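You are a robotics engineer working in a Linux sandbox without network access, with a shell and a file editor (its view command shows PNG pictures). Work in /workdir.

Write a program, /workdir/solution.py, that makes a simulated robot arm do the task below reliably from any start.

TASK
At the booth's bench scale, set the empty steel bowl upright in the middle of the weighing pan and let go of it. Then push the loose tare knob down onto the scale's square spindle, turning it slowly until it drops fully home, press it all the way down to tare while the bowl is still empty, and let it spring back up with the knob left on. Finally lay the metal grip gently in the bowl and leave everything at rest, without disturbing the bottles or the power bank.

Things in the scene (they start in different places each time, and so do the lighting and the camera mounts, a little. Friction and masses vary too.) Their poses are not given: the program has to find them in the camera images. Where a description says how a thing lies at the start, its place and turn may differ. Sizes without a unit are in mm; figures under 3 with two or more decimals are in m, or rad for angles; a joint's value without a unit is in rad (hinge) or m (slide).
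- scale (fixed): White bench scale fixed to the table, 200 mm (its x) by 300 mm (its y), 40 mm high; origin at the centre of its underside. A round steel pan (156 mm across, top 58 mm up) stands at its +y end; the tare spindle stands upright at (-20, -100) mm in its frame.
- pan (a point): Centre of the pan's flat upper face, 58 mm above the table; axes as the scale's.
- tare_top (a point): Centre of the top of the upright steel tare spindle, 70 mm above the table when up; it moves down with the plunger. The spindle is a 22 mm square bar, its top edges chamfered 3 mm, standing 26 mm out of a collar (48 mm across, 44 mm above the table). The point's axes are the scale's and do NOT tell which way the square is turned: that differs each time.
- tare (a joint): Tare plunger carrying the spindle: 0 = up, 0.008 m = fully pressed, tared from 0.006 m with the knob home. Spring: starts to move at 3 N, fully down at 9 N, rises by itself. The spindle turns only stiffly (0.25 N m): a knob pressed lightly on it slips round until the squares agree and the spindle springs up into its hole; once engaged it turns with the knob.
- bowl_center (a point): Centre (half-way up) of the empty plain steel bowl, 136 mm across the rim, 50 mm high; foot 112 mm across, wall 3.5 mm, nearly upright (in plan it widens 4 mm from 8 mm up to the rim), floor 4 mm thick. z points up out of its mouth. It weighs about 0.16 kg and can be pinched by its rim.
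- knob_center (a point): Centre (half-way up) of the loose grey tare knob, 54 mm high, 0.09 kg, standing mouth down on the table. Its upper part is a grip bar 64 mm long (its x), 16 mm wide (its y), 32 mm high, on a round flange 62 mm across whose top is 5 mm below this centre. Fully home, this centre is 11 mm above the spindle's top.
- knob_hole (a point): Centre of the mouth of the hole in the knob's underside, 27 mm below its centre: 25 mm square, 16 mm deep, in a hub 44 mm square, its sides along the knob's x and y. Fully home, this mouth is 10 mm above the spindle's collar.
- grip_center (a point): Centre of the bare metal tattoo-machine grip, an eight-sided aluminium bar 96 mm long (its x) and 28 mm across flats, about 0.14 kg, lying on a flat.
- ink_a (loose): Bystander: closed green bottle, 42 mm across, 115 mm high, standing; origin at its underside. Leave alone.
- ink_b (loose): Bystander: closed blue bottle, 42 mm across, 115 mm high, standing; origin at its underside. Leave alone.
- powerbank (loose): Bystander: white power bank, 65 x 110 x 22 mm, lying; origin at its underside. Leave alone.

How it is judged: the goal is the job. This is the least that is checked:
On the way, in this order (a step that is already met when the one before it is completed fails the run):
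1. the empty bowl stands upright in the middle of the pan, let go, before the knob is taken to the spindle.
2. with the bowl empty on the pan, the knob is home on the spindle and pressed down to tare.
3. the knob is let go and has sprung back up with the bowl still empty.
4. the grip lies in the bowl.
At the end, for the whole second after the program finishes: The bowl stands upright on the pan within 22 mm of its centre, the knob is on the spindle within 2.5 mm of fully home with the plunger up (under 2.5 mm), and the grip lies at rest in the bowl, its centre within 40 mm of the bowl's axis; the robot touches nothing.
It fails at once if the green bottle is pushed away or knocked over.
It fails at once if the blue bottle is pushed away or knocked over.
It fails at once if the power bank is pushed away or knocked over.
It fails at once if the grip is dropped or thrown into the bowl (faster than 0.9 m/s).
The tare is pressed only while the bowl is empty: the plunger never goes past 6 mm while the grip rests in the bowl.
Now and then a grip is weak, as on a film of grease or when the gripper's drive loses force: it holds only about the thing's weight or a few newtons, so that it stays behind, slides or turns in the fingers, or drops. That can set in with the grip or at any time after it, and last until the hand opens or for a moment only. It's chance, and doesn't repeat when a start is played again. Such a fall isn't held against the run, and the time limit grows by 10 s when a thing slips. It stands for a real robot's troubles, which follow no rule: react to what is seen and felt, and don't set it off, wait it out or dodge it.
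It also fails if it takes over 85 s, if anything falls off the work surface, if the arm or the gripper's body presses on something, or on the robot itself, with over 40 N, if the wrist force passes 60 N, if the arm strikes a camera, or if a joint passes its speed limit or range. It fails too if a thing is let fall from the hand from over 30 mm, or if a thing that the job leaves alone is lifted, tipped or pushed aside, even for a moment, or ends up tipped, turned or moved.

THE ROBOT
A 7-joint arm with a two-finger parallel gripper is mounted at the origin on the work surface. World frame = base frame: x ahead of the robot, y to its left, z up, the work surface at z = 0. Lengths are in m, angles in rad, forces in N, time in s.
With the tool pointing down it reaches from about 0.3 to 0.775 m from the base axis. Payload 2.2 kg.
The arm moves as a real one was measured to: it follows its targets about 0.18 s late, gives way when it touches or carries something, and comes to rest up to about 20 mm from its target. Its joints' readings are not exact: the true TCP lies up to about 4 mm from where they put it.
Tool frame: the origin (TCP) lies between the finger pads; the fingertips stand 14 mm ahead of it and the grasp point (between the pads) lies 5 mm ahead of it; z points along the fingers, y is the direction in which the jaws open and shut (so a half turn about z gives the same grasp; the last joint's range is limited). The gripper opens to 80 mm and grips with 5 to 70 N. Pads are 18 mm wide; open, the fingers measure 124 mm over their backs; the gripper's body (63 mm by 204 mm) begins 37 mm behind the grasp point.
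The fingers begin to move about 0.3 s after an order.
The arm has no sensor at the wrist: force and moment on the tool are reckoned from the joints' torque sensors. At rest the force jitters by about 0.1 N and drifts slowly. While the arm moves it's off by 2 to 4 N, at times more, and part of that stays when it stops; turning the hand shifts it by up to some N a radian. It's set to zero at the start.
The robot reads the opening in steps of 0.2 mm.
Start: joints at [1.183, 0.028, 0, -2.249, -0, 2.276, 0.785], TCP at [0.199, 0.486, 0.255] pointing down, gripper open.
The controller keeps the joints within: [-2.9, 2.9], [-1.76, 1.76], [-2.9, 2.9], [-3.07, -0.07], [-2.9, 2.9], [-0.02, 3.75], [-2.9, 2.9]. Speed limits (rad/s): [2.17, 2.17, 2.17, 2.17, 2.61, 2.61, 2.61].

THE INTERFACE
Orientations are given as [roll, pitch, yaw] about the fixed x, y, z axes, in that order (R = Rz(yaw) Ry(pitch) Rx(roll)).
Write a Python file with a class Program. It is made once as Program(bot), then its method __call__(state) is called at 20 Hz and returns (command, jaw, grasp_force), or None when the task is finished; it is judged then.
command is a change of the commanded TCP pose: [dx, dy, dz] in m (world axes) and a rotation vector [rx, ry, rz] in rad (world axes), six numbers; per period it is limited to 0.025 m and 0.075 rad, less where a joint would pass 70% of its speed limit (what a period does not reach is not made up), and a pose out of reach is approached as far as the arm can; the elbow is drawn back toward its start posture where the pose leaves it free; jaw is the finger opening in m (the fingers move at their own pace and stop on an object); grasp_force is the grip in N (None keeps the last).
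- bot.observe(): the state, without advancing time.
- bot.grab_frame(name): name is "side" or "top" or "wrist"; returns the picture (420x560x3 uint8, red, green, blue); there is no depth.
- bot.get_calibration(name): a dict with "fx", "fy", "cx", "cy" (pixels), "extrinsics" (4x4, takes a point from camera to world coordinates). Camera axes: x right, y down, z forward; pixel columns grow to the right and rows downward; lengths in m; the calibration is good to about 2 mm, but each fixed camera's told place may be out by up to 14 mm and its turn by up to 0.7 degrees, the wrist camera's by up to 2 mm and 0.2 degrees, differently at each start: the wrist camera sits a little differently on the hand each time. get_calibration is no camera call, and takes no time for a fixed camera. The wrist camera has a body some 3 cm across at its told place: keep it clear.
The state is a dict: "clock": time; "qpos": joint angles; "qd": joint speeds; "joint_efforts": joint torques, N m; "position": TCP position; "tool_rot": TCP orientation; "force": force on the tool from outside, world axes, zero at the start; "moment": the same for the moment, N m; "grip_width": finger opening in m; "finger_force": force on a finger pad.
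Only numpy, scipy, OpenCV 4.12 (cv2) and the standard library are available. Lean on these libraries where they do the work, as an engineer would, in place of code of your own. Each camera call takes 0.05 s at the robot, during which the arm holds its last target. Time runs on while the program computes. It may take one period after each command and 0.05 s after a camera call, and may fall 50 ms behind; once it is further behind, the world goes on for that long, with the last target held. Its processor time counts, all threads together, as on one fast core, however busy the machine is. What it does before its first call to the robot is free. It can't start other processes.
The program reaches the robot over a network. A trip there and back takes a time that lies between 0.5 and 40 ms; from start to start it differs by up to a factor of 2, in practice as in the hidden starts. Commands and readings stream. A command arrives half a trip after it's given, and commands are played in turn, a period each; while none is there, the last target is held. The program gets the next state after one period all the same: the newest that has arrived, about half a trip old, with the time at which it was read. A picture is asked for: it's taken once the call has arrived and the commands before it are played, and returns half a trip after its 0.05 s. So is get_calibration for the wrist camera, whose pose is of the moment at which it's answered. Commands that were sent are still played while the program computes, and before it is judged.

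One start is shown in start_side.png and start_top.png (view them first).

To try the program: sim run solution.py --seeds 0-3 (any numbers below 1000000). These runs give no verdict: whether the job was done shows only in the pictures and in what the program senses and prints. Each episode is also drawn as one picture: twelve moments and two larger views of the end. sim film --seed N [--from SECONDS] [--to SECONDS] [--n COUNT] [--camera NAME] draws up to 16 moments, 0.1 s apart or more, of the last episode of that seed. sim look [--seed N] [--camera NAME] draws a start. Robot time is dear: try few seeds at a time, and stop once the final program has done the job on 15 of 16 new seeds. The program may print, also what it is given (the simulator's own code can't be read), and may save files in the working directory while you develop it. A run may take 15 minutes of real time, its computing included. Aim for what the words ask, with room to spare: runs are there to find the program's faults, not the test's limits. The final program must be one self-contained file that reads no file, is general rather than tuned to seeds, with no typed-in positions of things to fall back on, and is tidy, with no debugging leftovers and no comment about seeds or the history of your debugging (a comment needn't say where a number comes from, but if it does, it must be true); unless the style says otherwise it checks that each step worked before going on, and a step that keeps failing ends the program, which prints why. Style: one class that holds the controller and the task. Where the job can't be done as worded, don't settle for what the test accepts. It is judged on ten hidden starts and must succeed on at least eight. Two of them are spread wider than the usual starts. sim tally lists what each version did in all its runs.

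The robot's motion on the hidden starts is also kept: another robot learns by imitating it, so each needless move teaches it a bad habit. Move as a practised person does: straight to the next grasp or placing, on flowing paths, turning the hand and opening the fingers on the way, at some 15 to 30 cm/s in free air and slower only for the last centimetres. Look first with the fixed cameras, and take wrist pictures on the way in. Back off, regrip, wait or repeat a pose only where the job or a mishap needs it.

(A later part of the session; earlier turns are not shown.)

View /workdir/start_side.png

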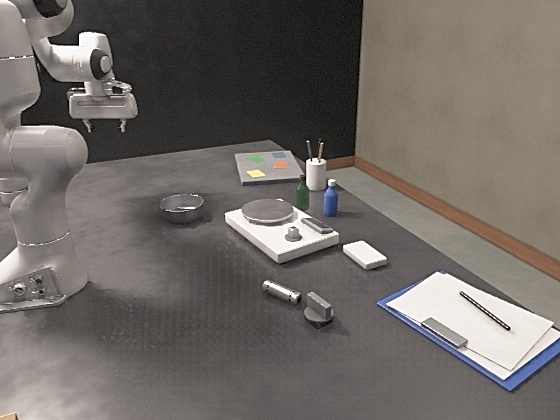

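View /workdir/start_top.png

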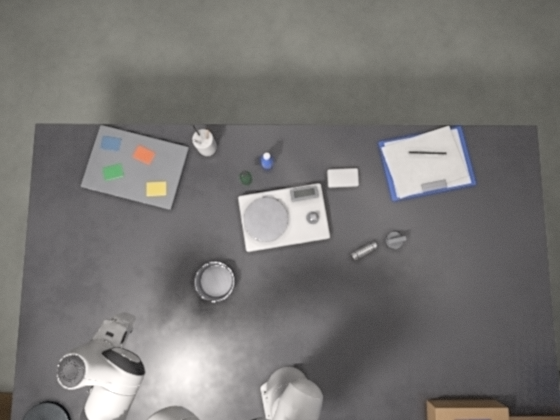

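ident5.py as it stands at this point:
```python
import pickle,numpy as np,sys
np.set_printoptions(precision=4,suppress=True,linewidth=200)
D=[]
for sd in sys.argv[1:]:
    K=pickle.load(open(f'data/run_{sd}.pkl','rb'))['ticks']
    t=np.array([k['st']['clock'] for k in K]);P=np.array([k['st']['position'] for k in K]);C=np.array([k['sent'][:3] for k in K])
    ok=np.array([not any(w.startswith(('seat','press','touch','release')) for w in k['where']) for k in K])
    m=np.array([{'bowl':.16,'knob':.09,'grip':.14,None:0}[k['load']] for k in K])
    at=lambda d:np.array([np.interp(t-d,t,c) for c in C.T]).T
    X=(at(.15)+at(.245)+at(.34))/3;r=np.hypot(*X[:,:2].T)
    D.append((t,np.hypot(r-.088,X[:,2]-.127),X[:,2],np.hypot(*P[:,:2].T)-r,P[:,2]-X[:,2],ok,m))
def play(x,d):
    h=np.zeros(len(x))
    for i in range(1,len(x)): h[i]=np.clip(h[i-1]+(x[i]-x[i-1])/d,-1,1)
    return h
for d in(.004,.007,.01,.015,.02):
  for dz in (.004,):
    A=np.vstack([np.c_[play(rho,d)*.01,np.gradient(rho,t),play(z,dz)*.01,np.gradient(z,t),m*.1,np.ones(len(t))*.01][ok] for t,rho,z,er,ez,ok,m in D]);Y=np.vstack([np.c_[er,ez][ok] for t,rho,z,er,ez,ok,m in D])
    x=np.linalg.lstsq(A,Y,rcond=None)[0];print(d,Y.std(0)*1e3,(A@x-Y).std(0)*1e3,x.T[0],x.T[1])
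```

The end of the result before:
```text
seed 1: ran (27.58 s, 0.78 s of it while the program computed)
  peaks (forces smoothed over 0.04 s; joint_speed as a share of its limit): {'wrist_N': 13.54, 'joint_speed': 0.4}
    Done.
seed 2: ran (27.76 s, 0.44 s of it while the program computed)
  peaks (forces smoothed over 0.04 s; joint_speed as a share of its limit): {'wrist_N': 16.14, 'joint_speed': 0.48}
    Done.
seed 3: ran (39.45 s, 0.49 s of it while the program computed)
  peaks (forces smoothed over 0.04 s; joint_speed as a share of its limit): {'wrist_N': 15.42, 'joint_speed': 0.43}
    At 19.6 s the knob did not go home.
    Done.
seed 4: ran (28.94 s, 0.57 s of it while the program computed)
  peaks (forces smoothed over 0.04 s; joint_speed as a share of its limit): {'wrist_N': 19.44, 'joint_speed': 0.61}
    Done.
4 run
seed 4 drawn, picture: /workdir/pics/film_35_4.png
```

```bash
cd /workdir; cat > summ.py <<'E'
import sys,pickle,numpy as np,solution as V
np.set_printoptions(precision=1,suppress=True,linewidth=220,floatmode='fixed')
for sd in sys.argv[1:]:
    L=pickle.load(open(f'data/run_{sd}.pkl','rb'));K=L['ticks'];T=L['things'];out=[];last=None
    for k in K:
        w=[x.split(':')[0] for x in k['where'][1:4]];w=[x for x in w if x not in('finish','wait_for')];n=w[-1] if w else ''
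        if n!=last: out.append([n,k['st']['clock'],[]]);last=n
        out[-1][2].append(k)
    print('== seed',sd,' '.join('%s %.1f'%(a[0][:5],b[1]-a[1]) for a,b in zip(out,out[1:])))
    fits=[(j,n,sh,p,ld) for j,n,sh,p,ld in L['fits'] if sh>0 or (sh==0 and str(sh)=='0.0')]
    print('  fits',' '.join('%s%s%d'%(n[:2].lower(),'*' if ld and n.startswith(ld.upper()) else '',sh*100) for j,n,sh,p,ld in fits))
    pan=V.carry(T['scale'],V.PAN);sp=V.carry(T['scale'],V.SPINDLE+[0,0,.054])
    # lateral error while fingertips pass the top of the thing
    ent=[]
    for i,a in enumerate(out):
        if a[0]=='bring' and out[i-1][0]=='pick':
            g=a[2][0]['st']['position'];P=np.array([k['st']['position'] for o in out[max(i-3,0):i] for k in o[2]][-45:]);m=P[:,2]<g[2]+.026
            ent.append(np.hypot(*(P[m]-g)[:,:2].T).max()*1e3)
    print('  bowl',(T['bowl'][:3,3]-pan)*1e3,'knob',(T['knob'][:3,3]-sp)*1e3,'grip',(T['grip'][:3,3]-T['bowl'][:3,3])*1e3,'entry',np.array(ent),'sq',np.array([np.degrees(V.yaw_of(p))%90 for j,n,sh,p,ld in fits if n=='SQUARE']),'knobyaw %.1f'%(np.degrees(V.yaw_of(T['knob']))%90))
E
python3 summ.py 1 2 3 4; python3 show.py 3 pt 11.5 24 3| sed 's/  */ /g'
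```

View /workdir/pics/w.png

```text
== seed 1 pick 2.3 line_ 0.6 pick 1.5 bring 1.1 line_ 1.0 touch 0.7 relea 0.8 confi 0.2 pick 2.1 line_ 0.4 pick 1.5 bring 1.6 line_ 0.7 seat_ 1.5 press 1.1 relea 0.8 confi 0.2 pick 1.5 line_ 0.4 pick 1.4 bring 2.1 line_ 0.5 set_d 0.8 touch 0.6 relea 0.8 confi 0.1
  fits bo93 bo82 bo*54 bo*55 sc71 bo76 sc87 sq54 sc93 sq70 kn89 kn76 kn*65 kn*73 sc91 kn60 gr58 gr49 gr*51 gr*53 bo68 gr72
  bowl [-3.6  2.4 -1.2] knob [-1.5  0.3  0.7] grip [-0.1 -7.8  4.0] entry [5.3 1.9 2.9] sq [84.5 82.4] knobyaw 88.8
== seed 2 pick 2.2 line_ 0.4 pick 1.4 bring 1.1 line_ 0.7 touch 0.9 relea 0.8 confi 0.2 pick 2.0 line_ 0.4 pick 1.4 bring 1.6 line_ 1.4 seat_ 1.6 press 1.0 relea 0.8 confi 0.2 pick 1.2 line_ 0.5 pick 1.4 bring 1.9 line_ 0.5 set_d 0.8 touch 0.6 relea 0.9 confi 0.5
  fits bo70 bo63 bo*69 bo*58 sc0 bo60 sc86 sq72 kn90 kn79 kn*80 kn*71 sc83 kn59 gr81 gr56 gr*62 gr*67 bo79 gr54 gr71
  bowl [-4.5 10.4  1.0] knob [-0.3  3.0  2.4] grip [ 2.3 -2.2  4.0] entry [4.9 3.4 5.3] sq [85.3] knobyaw 88.3
== seed 3 pick 1.9 line_ 0.4 pick 1.4 bring 1.4 line_ 0.7 touch 0.8 relea 0.8 confi 0.2 pick 1.6 line_ 0.4 pick 1.5 bring 1.2 line_ 1.3 seat_ 6.2 tare 2.6 line_ 0.3 seat_ 4.4 press 1.2 relea 0.8 confi 0.1 pick 1.7 line_ 0.4 pick 1.4 bring 2.1 line_ 0.6 set_d 0.8 touch 0.8 relea 0.9 confi 0.1
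  fits bo89 bo65 bo*69 bo*56 sc94 bo73 kn98 kn75 kn*76 kn*67 sc85 kn*70 sc86 kn70 gr75 gr83 gr*70 gr*67 bo76 gr72
  bowl [-3.0  2.7  0.6] knob [-0.4  1.7  2.3] grip [ 2.7 -0.3  4.0] entry [3.9 4.9 5.6] sq [] knobyaw 48.9
== seed 4 pick 2.3 line_ 0.4 pick 1.5 bring 1.1 line_ 0.6 touch 0.8 relea 0.8 confi 0.2 pick 1.8 line_ 0.4 pick 1.4 bring 1.3 line_ 1.7 seat_ 1.7 press 1.0 relea 0.8 confi 0.1 pick 2.2 line_ 0.4 pick 1.4 bring 2.3 line_ 0.5 set_d 0.8 touch 0.8 relea 0.9 confi 0.1
  fits bo84 bo85 bo*55 bo*64 sc0 bo78 sc94 sq72 kn86 kn85 kn*72 kn*84 sc95 kn76 gr36 gr66 gr65 gr*75 gr*66 bo77 gr81
  bowl [-13.2  -2.0  -0.9] knob [ 0.3 -0.1  0.8] grip [ 1.9 -1.0  4.0] entry [5.8 2.3 3.9] sq [85.9] knobyaw 86.1
11.54 [ 628.6 -260.2 76.8] e [ 13.2 -42.1 -49.2] s [-29.3 46.8 63.1] rpy [ 0.1 -1.1 -31.6] F [-1.0 -4.5 -5.7] Mz-0.15 w15.9 ff40 ['bring:925'] 37
11.75 [ 620.3 -236.5 123.4] e [ 18.1 -66.9 -10.9] s [-32.8 70.4 17.3] rpy [ 0.7 -1.1 -30.1] F [ 0.3 -5.8 -3.5] Mz-0.17 w15.9 ff40 ['bring:925'] 0
11.90 [ 607.3 -199.1 137.1] e [ 15.6 -68.9 2.2] s [-29.7 71.8 3.2] rpy [ 0.7 -0.3 -27.4] F [ 0.4 -4.6 -3.6] Mz-0.13 w15.9 ff40 ['bring:925'] 1
12.05 [ 595.3 -150.4 136.4] e [ 14.3 -59.5 1.1] s [-27.7 61.0 4.2] rpy [ 0.6 0.4 -24.3] F [-0.8 -4.3 -2.5] Mz-0.20 w15.9 ff40 ['bring:925'] 1
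12.20 [ 584.1 -107.2 132.3] e [ 13.1 -52.5 -1.1] s [-24.0 52.2 5.1] rpy [ 0.5 0.7 -21.3] F [ 0.3 -3.3 -3.3] Mz-0.13 w15.9 ff40 ['line_up:854'] 2
12.35 [573.1 -70.4 130.4] e [ 8.8 -39.9 5.1] s [-13.7 38.0 -4.1] rpy [ 0.4 0.7 -18.5] F [-0.3 -4.2 -2.7] Mz-0.18 w15.9 ff40 ['line_up:854'] 0
12.50 [565.6 -40.7 126.3] e [ 3.8 -19.3 5.8] s [-6.6 15.9 -2.0] rpy [ 0.4 0.5 -16.2] F [-0.9 -3.0 -3.1] Mz-0.16 w15.9 ff40 ['line_up:854'] 0
12.71 [560.2 -21.5 119.4] e [-3.2 0.2 -1.1] s [ 5.1 -5.3 6.8] rpy [ 0.2 0.4 -14.6] F [-0.4 -3.6 -3.9] Mz-0.16 w15.9 ff40 ['line_up:854'] 0
12.86 [560.4 -21.5 119.3] e [-5.5 1.6 -1.3] s [ 9.8 -5.9 6.5] rpy [ 0.2 0.3 -14.5] F [-0.9 -3.4 -3.5] Mz-0.14 w15.9 ff40 ['line_up:854'] 0
13.01 [562.5 -22.8 120.9] e [-3.5 0.3 0.2] s [ 8.7 -4.1 4.6] rpy [ 0.1 0.0 -14.5] F [-1.1 -2.8 -4.9] Mz-0.12 w15.9 ff40 ['line_up:854'] 0
13.16 [564.0 -23.3 122.1] e [-2.0 -0.2 1.4] s [ 8.1 -3.5 2.4] rpy [ 0.1 -0.2 -14.5] F [-1.6 -2.4 -5.0] Mz-0.11 w15.9 ff40 ['line_up:854'] 1
13.31 [564.5 -23.3 122.5] e [-1.5 -0.2 1.8] s [ 8.2 -3.4 1.0] rpy [ 0.1 -0.2 -14.5] F [-1.6 -2.4 -5.0] Mz-0.13 w15.9 ff40 ['line_up:854'] 0
13.46 [564.7 -23.4 122.6] e [-1.3 -0.3 6.1] s [ 8.8 -3.3 -4.6] rpy [ 0.1 -0.3 -14.5] F [-1.6 -2.4 -5.1] Mz-0.12 w15.9 ff40 ['seat_knob:1013'] 2
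13.61 [564.7 -23.6 120.6] e [-1.3 -0.5 8.4] s [ 9.4 -2.8 -6.9] rpy [ 0.1 -0.1 -14.5] F [-0.7 -2.2 -4.6] Mz-0.10 w15.9 ff40 ['seat_knob:1013'] 0
13.76 [564.5 -23.8 116.3] e [-1.4 -0.7 7.8] s [10.4 -2.2 -6.1] rpy [ 0.0 0.2 -14.5] F [-1.2 -2.3 -3.0] Mz-0.10 w15.9 ff40 ['seat_knob:1013'] 3
13.91 [565.2 -23.7 111.8] e [-0.8 -0.6 7.0] s [10.2 -2.1 -5.6] rpy [ -0.0 0.3 -14.5] F [-1.0 -2.2 -2.4] Mz-0.10 w15.9 ff40 ['seat_knob:1013'] 2
14.06 [566.6 -23.2 109.8] e [ 0.6 -0.1 5.9] s [ 8.5 -2.6 -2.9] rpy [ 0.0 0.1 -14.4] F [-1.8 -0.9 0.6] Mz-0.11 w15.9 ff40 ['seat_knob:1013'] 0
14.21 [566.7 -22.2 109.2] e [0.8 0.9 6.4] s [ 8.5 -3.6 -3.7] rpy [ -0.0 0.1 -14.3] F [-2.2 -1.6 0.5] Mz-0.08 w15.9 ff40 ['seat_knob:1013'] 0
14.36 [566.7 -22.1 109.0] e [0.8 1.0 7.3] s [ 8.8 -3.7 -5.9] rpy [ -0.2 0.0 -14.0] F [-1.9 -1.2 0.3] Mz-0.11 w15.9 ff40 ['seat_knob:1013'] 1
14.51 [566.8 -21.6 108.8] e [0.8 1.5 6.8] s [ 8.4 -4.2 -4.0] rpy [ -0.3 -0.0 -12.1] F [-2.6 -0.4 0.4] Mz-0.13 w15.9 ff40 ['seat_knob:1013'] 3
14.66 [566.8 -21.2 108.5] e [0.8 2.0 5.9] s [ 8.2 -4.7 -3.0] rpy [-0.4 -0.0 -9.4] F [-3.9 -0.6 0.1] Mz-0.14 w15.9 ff40 ['seat_knob:1013'] 2
14.81 [566.8 -20.5 108.5] e [0.8 2.6 7.3] s [ 8.7 -5.3 -4.8] rpy [-0.4 0.0 -6.4] F [-4.1 -1.5 -0.2] Mz-0.16 w15.9 ff40 ['seat_knob:1013'] 0
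14.96 [566.7 -20.0 108.0] e [0.7 3.1 6.4] s [ 8.5 -5.8 -3.6] rpy [-0.5 0.1 -3.4] F [-3.8 -1.3 0.3] Mz-0.14 w15.9 ff40 ['seat_knob:1013'] 0
15.11 [566.7 -19.8 108.0] e [0.7 3.3 5.9] s [ 8.2 -6.0 -2.9] rpy [-0.6 0.1 -0.4] F [-4.1 -2.6 0.4] Mz-0.19 w15.9 ff40 ['seat_knob:1013'] 0
15.26 [566.7 -19.8 108.1] e [0.7 3.3 6.5] s [ 8.2 -6.0 -3.2] rpy [-0.5 0.1 2.5] F [-3.5 -1.9 1.4] Mz-0.16 w15.9 ff40 ['seat_knob:1013'] 0
15.41 [566.8 -19.7 108.0] e [0.8 3.4 6.8] s [ 8.4 -6.1 -3.7] rpy [-0.5 0.1 5.5] F [-2.9 -2.5 1.3] Mz-0.17 w15.9 ff40 ['seat_knob:1013'] 0
15.56 [566.8 -19.7 108.0] e [0.8 3.4 5.7] s [ 7.7 -6.1 -2.4] rpy [-0.4 0.1 8.5] F [-2.4 -2.9 0.8] Mz-0.19 w15.9 ff40 ['seat_knob:1013'] 2
15.71 [566.9 -19.7 108.1] e [0.9 3.4 6.0] s [ 7.7 -6.1 -2.5] rpy [-0.4 0.1 11.6] F [-1.0 -1.9 1.4] Mz-0.15 w15.9 ff40 ['seat_knob:1013'] 1
15.86 [567.0 -19.7 108.2] e [1.0 3.4 6.2] s [ 7.7 -6.1 -2.7] rpy [-0.3 0.1 14.6] F [-0.5 -2.3 1.7] Mz-0.17 w15.9 ff40 ['seat_knob:1013'] 1
16.01 [567.1 -19.7 108.3] e [1.1 3.4 6.4] s [ 7.6 -6.1 -2.8] rpy [-0.3 0.0 17.6] F [-0.5 -2.7 2.1] Mz-0.18 w15.9 ff40 ['seat_knob:1013'] 1
16.16 [567.2 -19.7 108.4] e [1.3 3.4 6.6] s [ 7.5 -6.1 -3.2] rpy [-0.3 0.0 20.6] F [-1.5 -2.8 1.6] Mz-0.17 w15.9 ff40 ['seat_knob:1013'] 3
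16.31 [567.4 -19.6 108.5] e [1.4 3.5 6.7] s [ 7.4 -6.2 -3.2] rpy [-0.2 -0.0 23.6] F [-1.5 -2.4 2.3] Mz-0.16 w15.9 ff40 ['seat_knob:1013'] 2
16.46 [567.5 -19.6 108.6] e [1.5 3.5 6.8] s [ 7.4 -6.3 -5.0] rpy [-0.2 -0.1 26.6] F [-2.1 -2.6 2.4] Mz-0.15 w15.9 ff40 ['seat_knob:1013'] 0
16.61 [567.6 -19.5 108.7] e [1.6 3.6 7.0] s [ 7.3 -6.3 -5.2] rpy [-0.2 -0.1 29.6] F [-2.5 -1.3 1.0] Mz-0.10 w15.9 ff40 ['seat_knob:1013'] 1
16.76 [567.7 -19.4 108.8] e [1.8 3.7 6.0] s [ 6.4 -6.4 -2.4] rpy [-0.1 -0.2 32.6] F [-3.6 -1.7 0.5] Mz-0.09 w15.9 ff40 ['seat_knob:1013'] 0
16.91 [567.8 -19.3 108.9] e [1.8 3.8 7.1] s [ 7.0 -6.5 -4.0] rpy [-0.1 -0.2 35.6] F [-3.7 -1.1 0.8] Mz-0.05 w15.9 ff40 ['seat_knob:1013'] 0
17.06 [567.9 -19.1 109.0] e [1.9 4.0 6.1] s [ 6.2 -6.6 -2.6] rpy [-0.1 -0.3 38.6] F [-2.7 -0.3 0.7] Mz-0.04 w15.9 ff40 ['seat_knob:1013'] 1
17.21 [568.0 -19.0 109.1] e [2.0 4.1 6.8] s [ 6.5 -6.8 -3.3] rpy [-0.1 -0.3 41.7] F [-1.8 0.3 1.1] Mz-0.02 w15.9 ff40 ['seat_knob:1013'] 2
17.36 [568.0 -18.8 109.1] e [2.0 4.3 7.4] s [ 6.9 -7.0 -5.6] rpy [-0.1 -0.4 44.7] F [-2.2 0.5 1.5] Mz-0.02 w15.9 ff40 ['seat_knob:1013'] 3
17.51 [568.0 -18.6 109.1] e [2.1 4.5 5.8] s [ 5.8 -7.1 -2.1] rpy [-0.0 -0.4 47.7] F [-1.9 0.7 0.7] Mz-0.02 w15.9 ff40 ['seat_knob:1013'] 0
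17.66 [568.1 -18.4 109.1] e [2.1 4.7 6.7] s [ 6.4 -7.4 -3.3] rpy [-0.0 -0.5 50.7] F [-1.9 0.6 0.7] Mz-0.03 w15.7 ff40 ['seat_knob:1013'] 0
17.81 [567.9 -18.1 108.8] e [2.0 5.0 6.9] s [ 6.9 -7.7 -5.1] rpy [ 0.0 -0.5 53.7] F [-2.1 1.2 1.2] Mz-0.06 w15.7 ff40 ['seat_knob:1013'] 2
17.96 [567.9 -17.7 108.7] e [1.9 5.4 5.5] s [ 6.0 -8.1 -1.6] rpy [ 0.0 -0.6 56.7] F [-2.4 1.6 1.7] Mz-0.06 w15.7 ff40 ['seat_knob:1013'] 2
18.11 [567.9 -17.5 108.5] e [1.9 5.6 5.7] s [ 6.3 -8.3 -1.9] rpy [ 0.0 -0.6 59.6] F [-3.5 0.6 1.8] Mz-0.08 w15.7 ff40 ['seat_knob:1013'] 0
18.26 [567.8 -17.4 108.3] e [1.8 5.7 5.5] s [ 6.3 -8.4 -1.6] rpy [ 0.0 -0.6 62.6] F [-2.8 -0.5 2.8] Mz-0.16 w15.7 ff40 ['seat_knob:1013'] 0
18.41 [567.7 -17.2 108.2] e [1.8 5.9 5.3] s [ 6.4 -8.6 -1.5] rpy [ 0.0 -0.7 65.6] F [-2.3 -1.0 2.5] Mz-0.19 w15.7 ff40 ['seat_knob:1013'] 2
18.56 [569.1 -19.4 109.0] e [3.1 3.7 6.2] s [ 5.1 -6.4 -2.3] rpy [-0.3 -0.7 68.7] F [ 1.2 -1.7 1.5] Mz-0.10 w15.9 ff40 ['seat_knob:1013'] 0
18.71 [569.3 -21.1 109.3] e [3.4 2.0 6.9] s [ 5.1 -4.7 -3.4] rpy [-0.4 -0.7 71.7] F [0.5 0.9 0.9] Mz-0.03 w15.9 ff40 ['seat_knob:1013'] 2
18.86 [569.4 -21.0 109.3] e [3.4 2.1 6.0] s [ 4.4 -4.8 -2.2] rpy [-0.4 -0.8 74.7] F [0.6 1.3 0.8] Mz-0.03 w15.9 ff40 ['seat_knob:1013'] 1
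19.01 [569.4 -20.7 109.4] e [3.4 2.4 6.8] s [ 4.9 -5.1 -3.4] rpy [-0.4 -0.8 77.7] F [-0.2 0.4 0.4] Mz-0.01 w15.9 ff40 ['seat_knob:1013'] 0
19.16 [569.4 -20.7 109.5] e [3.5 2.4 6.0] s [ 4.3 -5.1 -2.2] rpy [-0.5 -0.8 80.7] F [-0.4 0.3 0.5] Mz-0.01 w15.9 ff40 ['seat_knob:1013'] 1
19.31 [569.5 -20.6 109.5] e [3.5 2.5 6.2] s [ 4.4 -5.2 -2.2] rpy [-0.5 -0.8 83.7] F [-1.0 0.1 1.7] Mz0.02 w15.9 ff40 ['seat_knob:1013'] 2
19.46 [569.5 -20.7 109.6] e [3.5 2.5 6.3] s [ 4.4 -5.1 -2.2] rpy [-0.6 -0.8 86.7] F [-1.1 -0.1 1.6] Mz0.02 w15.9 ff40 ['seat_knob:1013'] 1
19.61 [569.5 -20.7 109.6] e [3.5 2.4 7.1] s [ 4.9 -5.1 -3.9] rpy [-0.6 -0.8 89.8] F [-1.3 -0.6 1.0] Mz0.03 w15.9 ff40 ['finish:553'] 0
19.76 [569.5 -20.8 109.6] e [3.5 2.3 2.7] s [ 1.9 -4.9 4.2] rpy [-0.6 -0.8 92.5] F [-0.8 -0.2 1.5] Mz0.01 w15.9 ff40 ['finish:553'] 0
19.91 [569.6 -20.8 109.8] e [ 3.6 2.3 -10.7] s [ 0.4 -4.8 20.4] rpy [-0.7 -0.8 93.5] F [-0.9 0.5 1.3] Mz0.01 w15.9 ff40 ['finish:553'] 0
20.06 [570.7 -21.1 114.1] e [ 4.8 2.0 -18.5] s [-0.7 -4.5 26.5] rpy [-1.0 -0.7 93.9] F [-1.3 0.4 -3.3] Mz0.05 w15.9 ff40 ['finish:553'] 0
20.21 [571.1 -21.9 123.8] e [ 5.1 1.2 -11.9] s [-2.9 -4.2 18.4] rpy [-1.0 -0.5 94.1] F [-1.8 -1.1 -2.6] Mz0.08 w15.9 ff40 ['finish:553'] 0
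20.36 [571.3 -22.7 132.8] e [ 5.3 0.4 -2.8] s [-6.6 -3.8 10.0] rpy [-1.0 -0.2 94.3] F [-2.8 -0.2 -3.2] Mz0.12 w15.9 ff40 ['finish:553'] 2
20.51 [569.4 -23.9 135.5] e [ 3.4 -0.8 -0.2] s [-5.6 -2.3 7.3] rpy [-0.5 -0.2 94.3] F [-1.8 0.4 -4.1] Mz0.07 w15.9 ff40 ['finish:553'] 0
20.66 [568.0 -26.2 134.9] e [ 2.0 -3.1 -0.8] s [-3.9 0.8 7.9] rpy [-0.1 -0.2 93.0] F [-1.2 0.3 -3.1] Mz0.08 w15.9 ff40 ['finish:553'] 0
20.81 [567.7 -26.9 134.4] e [ 1.7 -3.8 -1.3] s [-3.6 2.0 8.6] rpy [-0.0 -0.2 87.2] F [-1.4 -0.1 -3.0] Mz0.08 w15.9 ff40 ['finish:553'] 1
20.96 [567.6 -25.4 134.0] e [ 1.6 -2.3 -1.7] s [-3.6 0.7 9.2] rpy [ 0.0 -0.2 78.7] F [ 0.4 -0.2 -2.9] Mz-0.02 w15.9 ff40 ['finish:553'] 0
21.11 [567.7 -24.1 134.0] e [ 1.7 -1.0 -1.7] s [-3.9 -0.6 9.4] rpy [ 0.1 -0.1 69.4] F [-0.6 -0.9 -3.0] Mz0.01 w15.9 ff40 ['finish:553'] 1
21.26 [567.8 -24.1 134.4] e [ 1.8 -1.0 -1.2] s [-4.2 -0.6 9.1] rpy [ 0.0 -0.0 59.9] F [-0.7 -2.1 -2.0] Mz-0.04 w15.9 ff40 ['finish:553'] 0
21.41 [567.9 -24.5 134.9] e [ 1.9 -1.4 -0.8] s [-4.5 0.0 8.7] rpy [-0.1 -0.0 50.3] F [ 1.3 -3.2 -2.6] Mz-0.13 w15.9 ff40 ['finish:553'] 0
21.56 [568.0 -24.7 135.1] e [ 2.0 -1.6 -0.6] s [-4.8 0.4 8.5] rpy [-0.1 0.0 40.7] F [ 0.4 -2.8 -2.8] Mz-0.11 w15.9 ff40 ['finish:553'] 0
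21.71 [568.1 -24.6 135.3] e [ 2.1 -1.5 -0.4] s [-5.1 0.5 8.4] rpy [-0.2 -0.0 31.1] F [ 1.0 -2.7 -2.5] Mz-0.12 w15.9 ff40 ['finish:553'] 0
21.86 [568.1 -24.5 135.5] e [ 2.1 -1.4 -0.2] s [-5.4 0.5 8.2] rpy [-0.2 -0.0 21.6] F [ 1.3 -1.4 -1.4] Mz-0.06 w15.9 ff40 ['finish:553'] 0
22.01 [568.0 -24.4 135.5] e [ 2.0 -1.3 -0.2] s [-5.5 0.6 8.1] rpy [-0.3 -0.1 12.0] F [ 0.7 -2.4 -3.0] Mz-0.11 w15.9 ff40 ['finish:553'] 0
22.16 [567.7 -24.4 135.5] e [ 1.7 -1.3 -0.2] s [-5.4 0.8 8.2] rpy [-0.3 -0.1 2.6] F [ 0.8 -3.4 -4.0] Mz-0.14 w15.9 ff40 ['finish:553'] 0
22.37 [567.3 -24.2 135.5] e [ 1.2 -1.2 4.3] s [-2.7 1.0 -0.3] rpy [-0.3 -0.1 -7.5] F [ 0.7 -2.6 -1.6] Mz-0.10 w15.9 ff40 ['line_up:854'] 0
22.52 [566.5 -23.9 134.9] e [ 0.3 -1.2 13.4] s [ 0.3 1.3 -11.3] rpy [ -0.2 -0.0 -11.8] F [ 0.5 -3.1 -1.7] Mz-0.12 w15.9 ff40 ['seat_knob:1013'] 0
22.67 [565.0 -23.6 131.1] e [-1.3 -1.1 16.0] s [ 2.7 1.4 -12.3] rpy [ -0.0 0.3 -13.9] F [-0.0 -3.3 -0.6] Mz-0.13 w15.9 ff40 ['seat_knob:1013'] 2
22.82 [564.7 -24.2 123.0] e [-1.5 -1.6 12.0] s [ 3.8 2.6 -8.1] rpy [ -0.2 0.3 -14.5] F [ 0.1 -1.9 -1.1] Mz-0.06 w15.9 ff40 ['seat_knob:1013'] 1
22.97 [564.9 -23.7 116.2] e [-1.3 -1.2 9.4] s [ 4.5 2.8 -5.6] rpy [ -0.3 0.2 -14.6] F [ 1.4 -2.5 -0.8] Mz-0.07 w15.9 ff40 ['seat_knob:1013'] 0
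23.12 [565.3 -21.8 112.0] e [-0.9 0.8 9.3] s [ 4.5 0.6 -5.6] rpy [ -0.2 0.1 -14.4] F [ 1.3 -3.0 -1.1] Mz-0.10 w15.9 ff40 ['seat_knob:1013'] 3
23.27 [565.6 -20.8 108.7] e [-0.6 1.8 9.8] s [ 4.4 -0.4 -5.8] rpy [ -0.1 -0.0 -14.3] F [ 0.8 -2.1 1.4] Mz-0.06 w15.9 ff40 ['seat_knob:1013'] 0
23.42 [565.7 -21.0 107.8] e [-0.5 1.6 10.2] s [ 4.4 -0.2 -5.7] rpy [ 0.0 -0.0 -14.4] F [ 0.5 -2.2 1.9] Mz-0.07 w15.9 ff40 ['seat_knob:1013'] 0
23.57 [565.7 -21.0 107.4] e [-0.5 1.6 10.9] s [ 4.5 -0.2 -6.4] rpy [ 0.2 -0.0 -14.5] F [ 0.4 -2.9 2.0] Mz-0.06 w15.9 ff40 ['seat_knob:1013'] 2
23.72 [565.7 -20.9 106.8] e [-0.5 1.6 11.2] s [ 4.6 -0.2 -6.6] rpy [ 0.4 0.0 -14.0] F [ 0.1 -3.0 2.6] Mz-0.07 w15.9 ff40 ['seat_knob:1013'] 0
23.87 [565.7 -21.0 106.3] e [-0.6 1.5 10.6] s [ 4.5 -0.2 -5.7] rpy [ 0.6 0.1 -12.0] F [-0.8 -3.1 3.6] Mz-0.09 w15.9 ff40 ['seat_knob:1013'] 1
9 11.60 KNOB_HELD held -0.44 [ -1.8 -1.5 -41.0] [ 0.0 0.0 -0.0]
9 11.60 KNOB_HELD held -0.48 [ -4.7 -1.5 -44.8] [0.0 4.0 0.0]
9 11.60 KNOB_HELD held 0.76 [ -2.1 -1.0 -42.4] [ 0.0 0.0 -0.0]
10 12.66 KNOB_HELD held -0.44 [ -2.1 -1.0 -42.4] [ 0.0 0.0 -0.0]
10 12.66 KNOB_HELD held -0.42 [ -2.1 -1.0 -40.4] [ 0.0 0.0 -0.0]
10 12.66 KNOB_HELD held 0.68 [ -2.1 -0.8 -42.3] [ 0.0 0.0 -0.0]
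10 12.66 SCALE -0.59 [563.8 -22.6 -1.0] [0.0 0.0 0.5]
10 12.66 SCALE 0.86 [563.7 -23.4 -0.7] [0.0 0.0 0.8]
11 22.27 KNOB_HELD held -0.43 [ -2.1 -0.8 -42.3] [ 0.0 0.0 -0.0]
11 22.27 KNOB_HELD held -0.43 [ -2.1 -0.8 -40.3] [ 0.0 0.0 -0.0]
11 22.27 KNOB_HELD held 0.70 [ -2.4 -0.8 -42.7] [ 0.0 0.0 -0.0]
11 22.27 SCALE -0.67 [563.7 -21.9 -0.7] [0.0 0.0 0.8]
11 22.27 SCALE 0.87 [563.7 -22.7 -1.0] [0.0 0.0 0.9]
```

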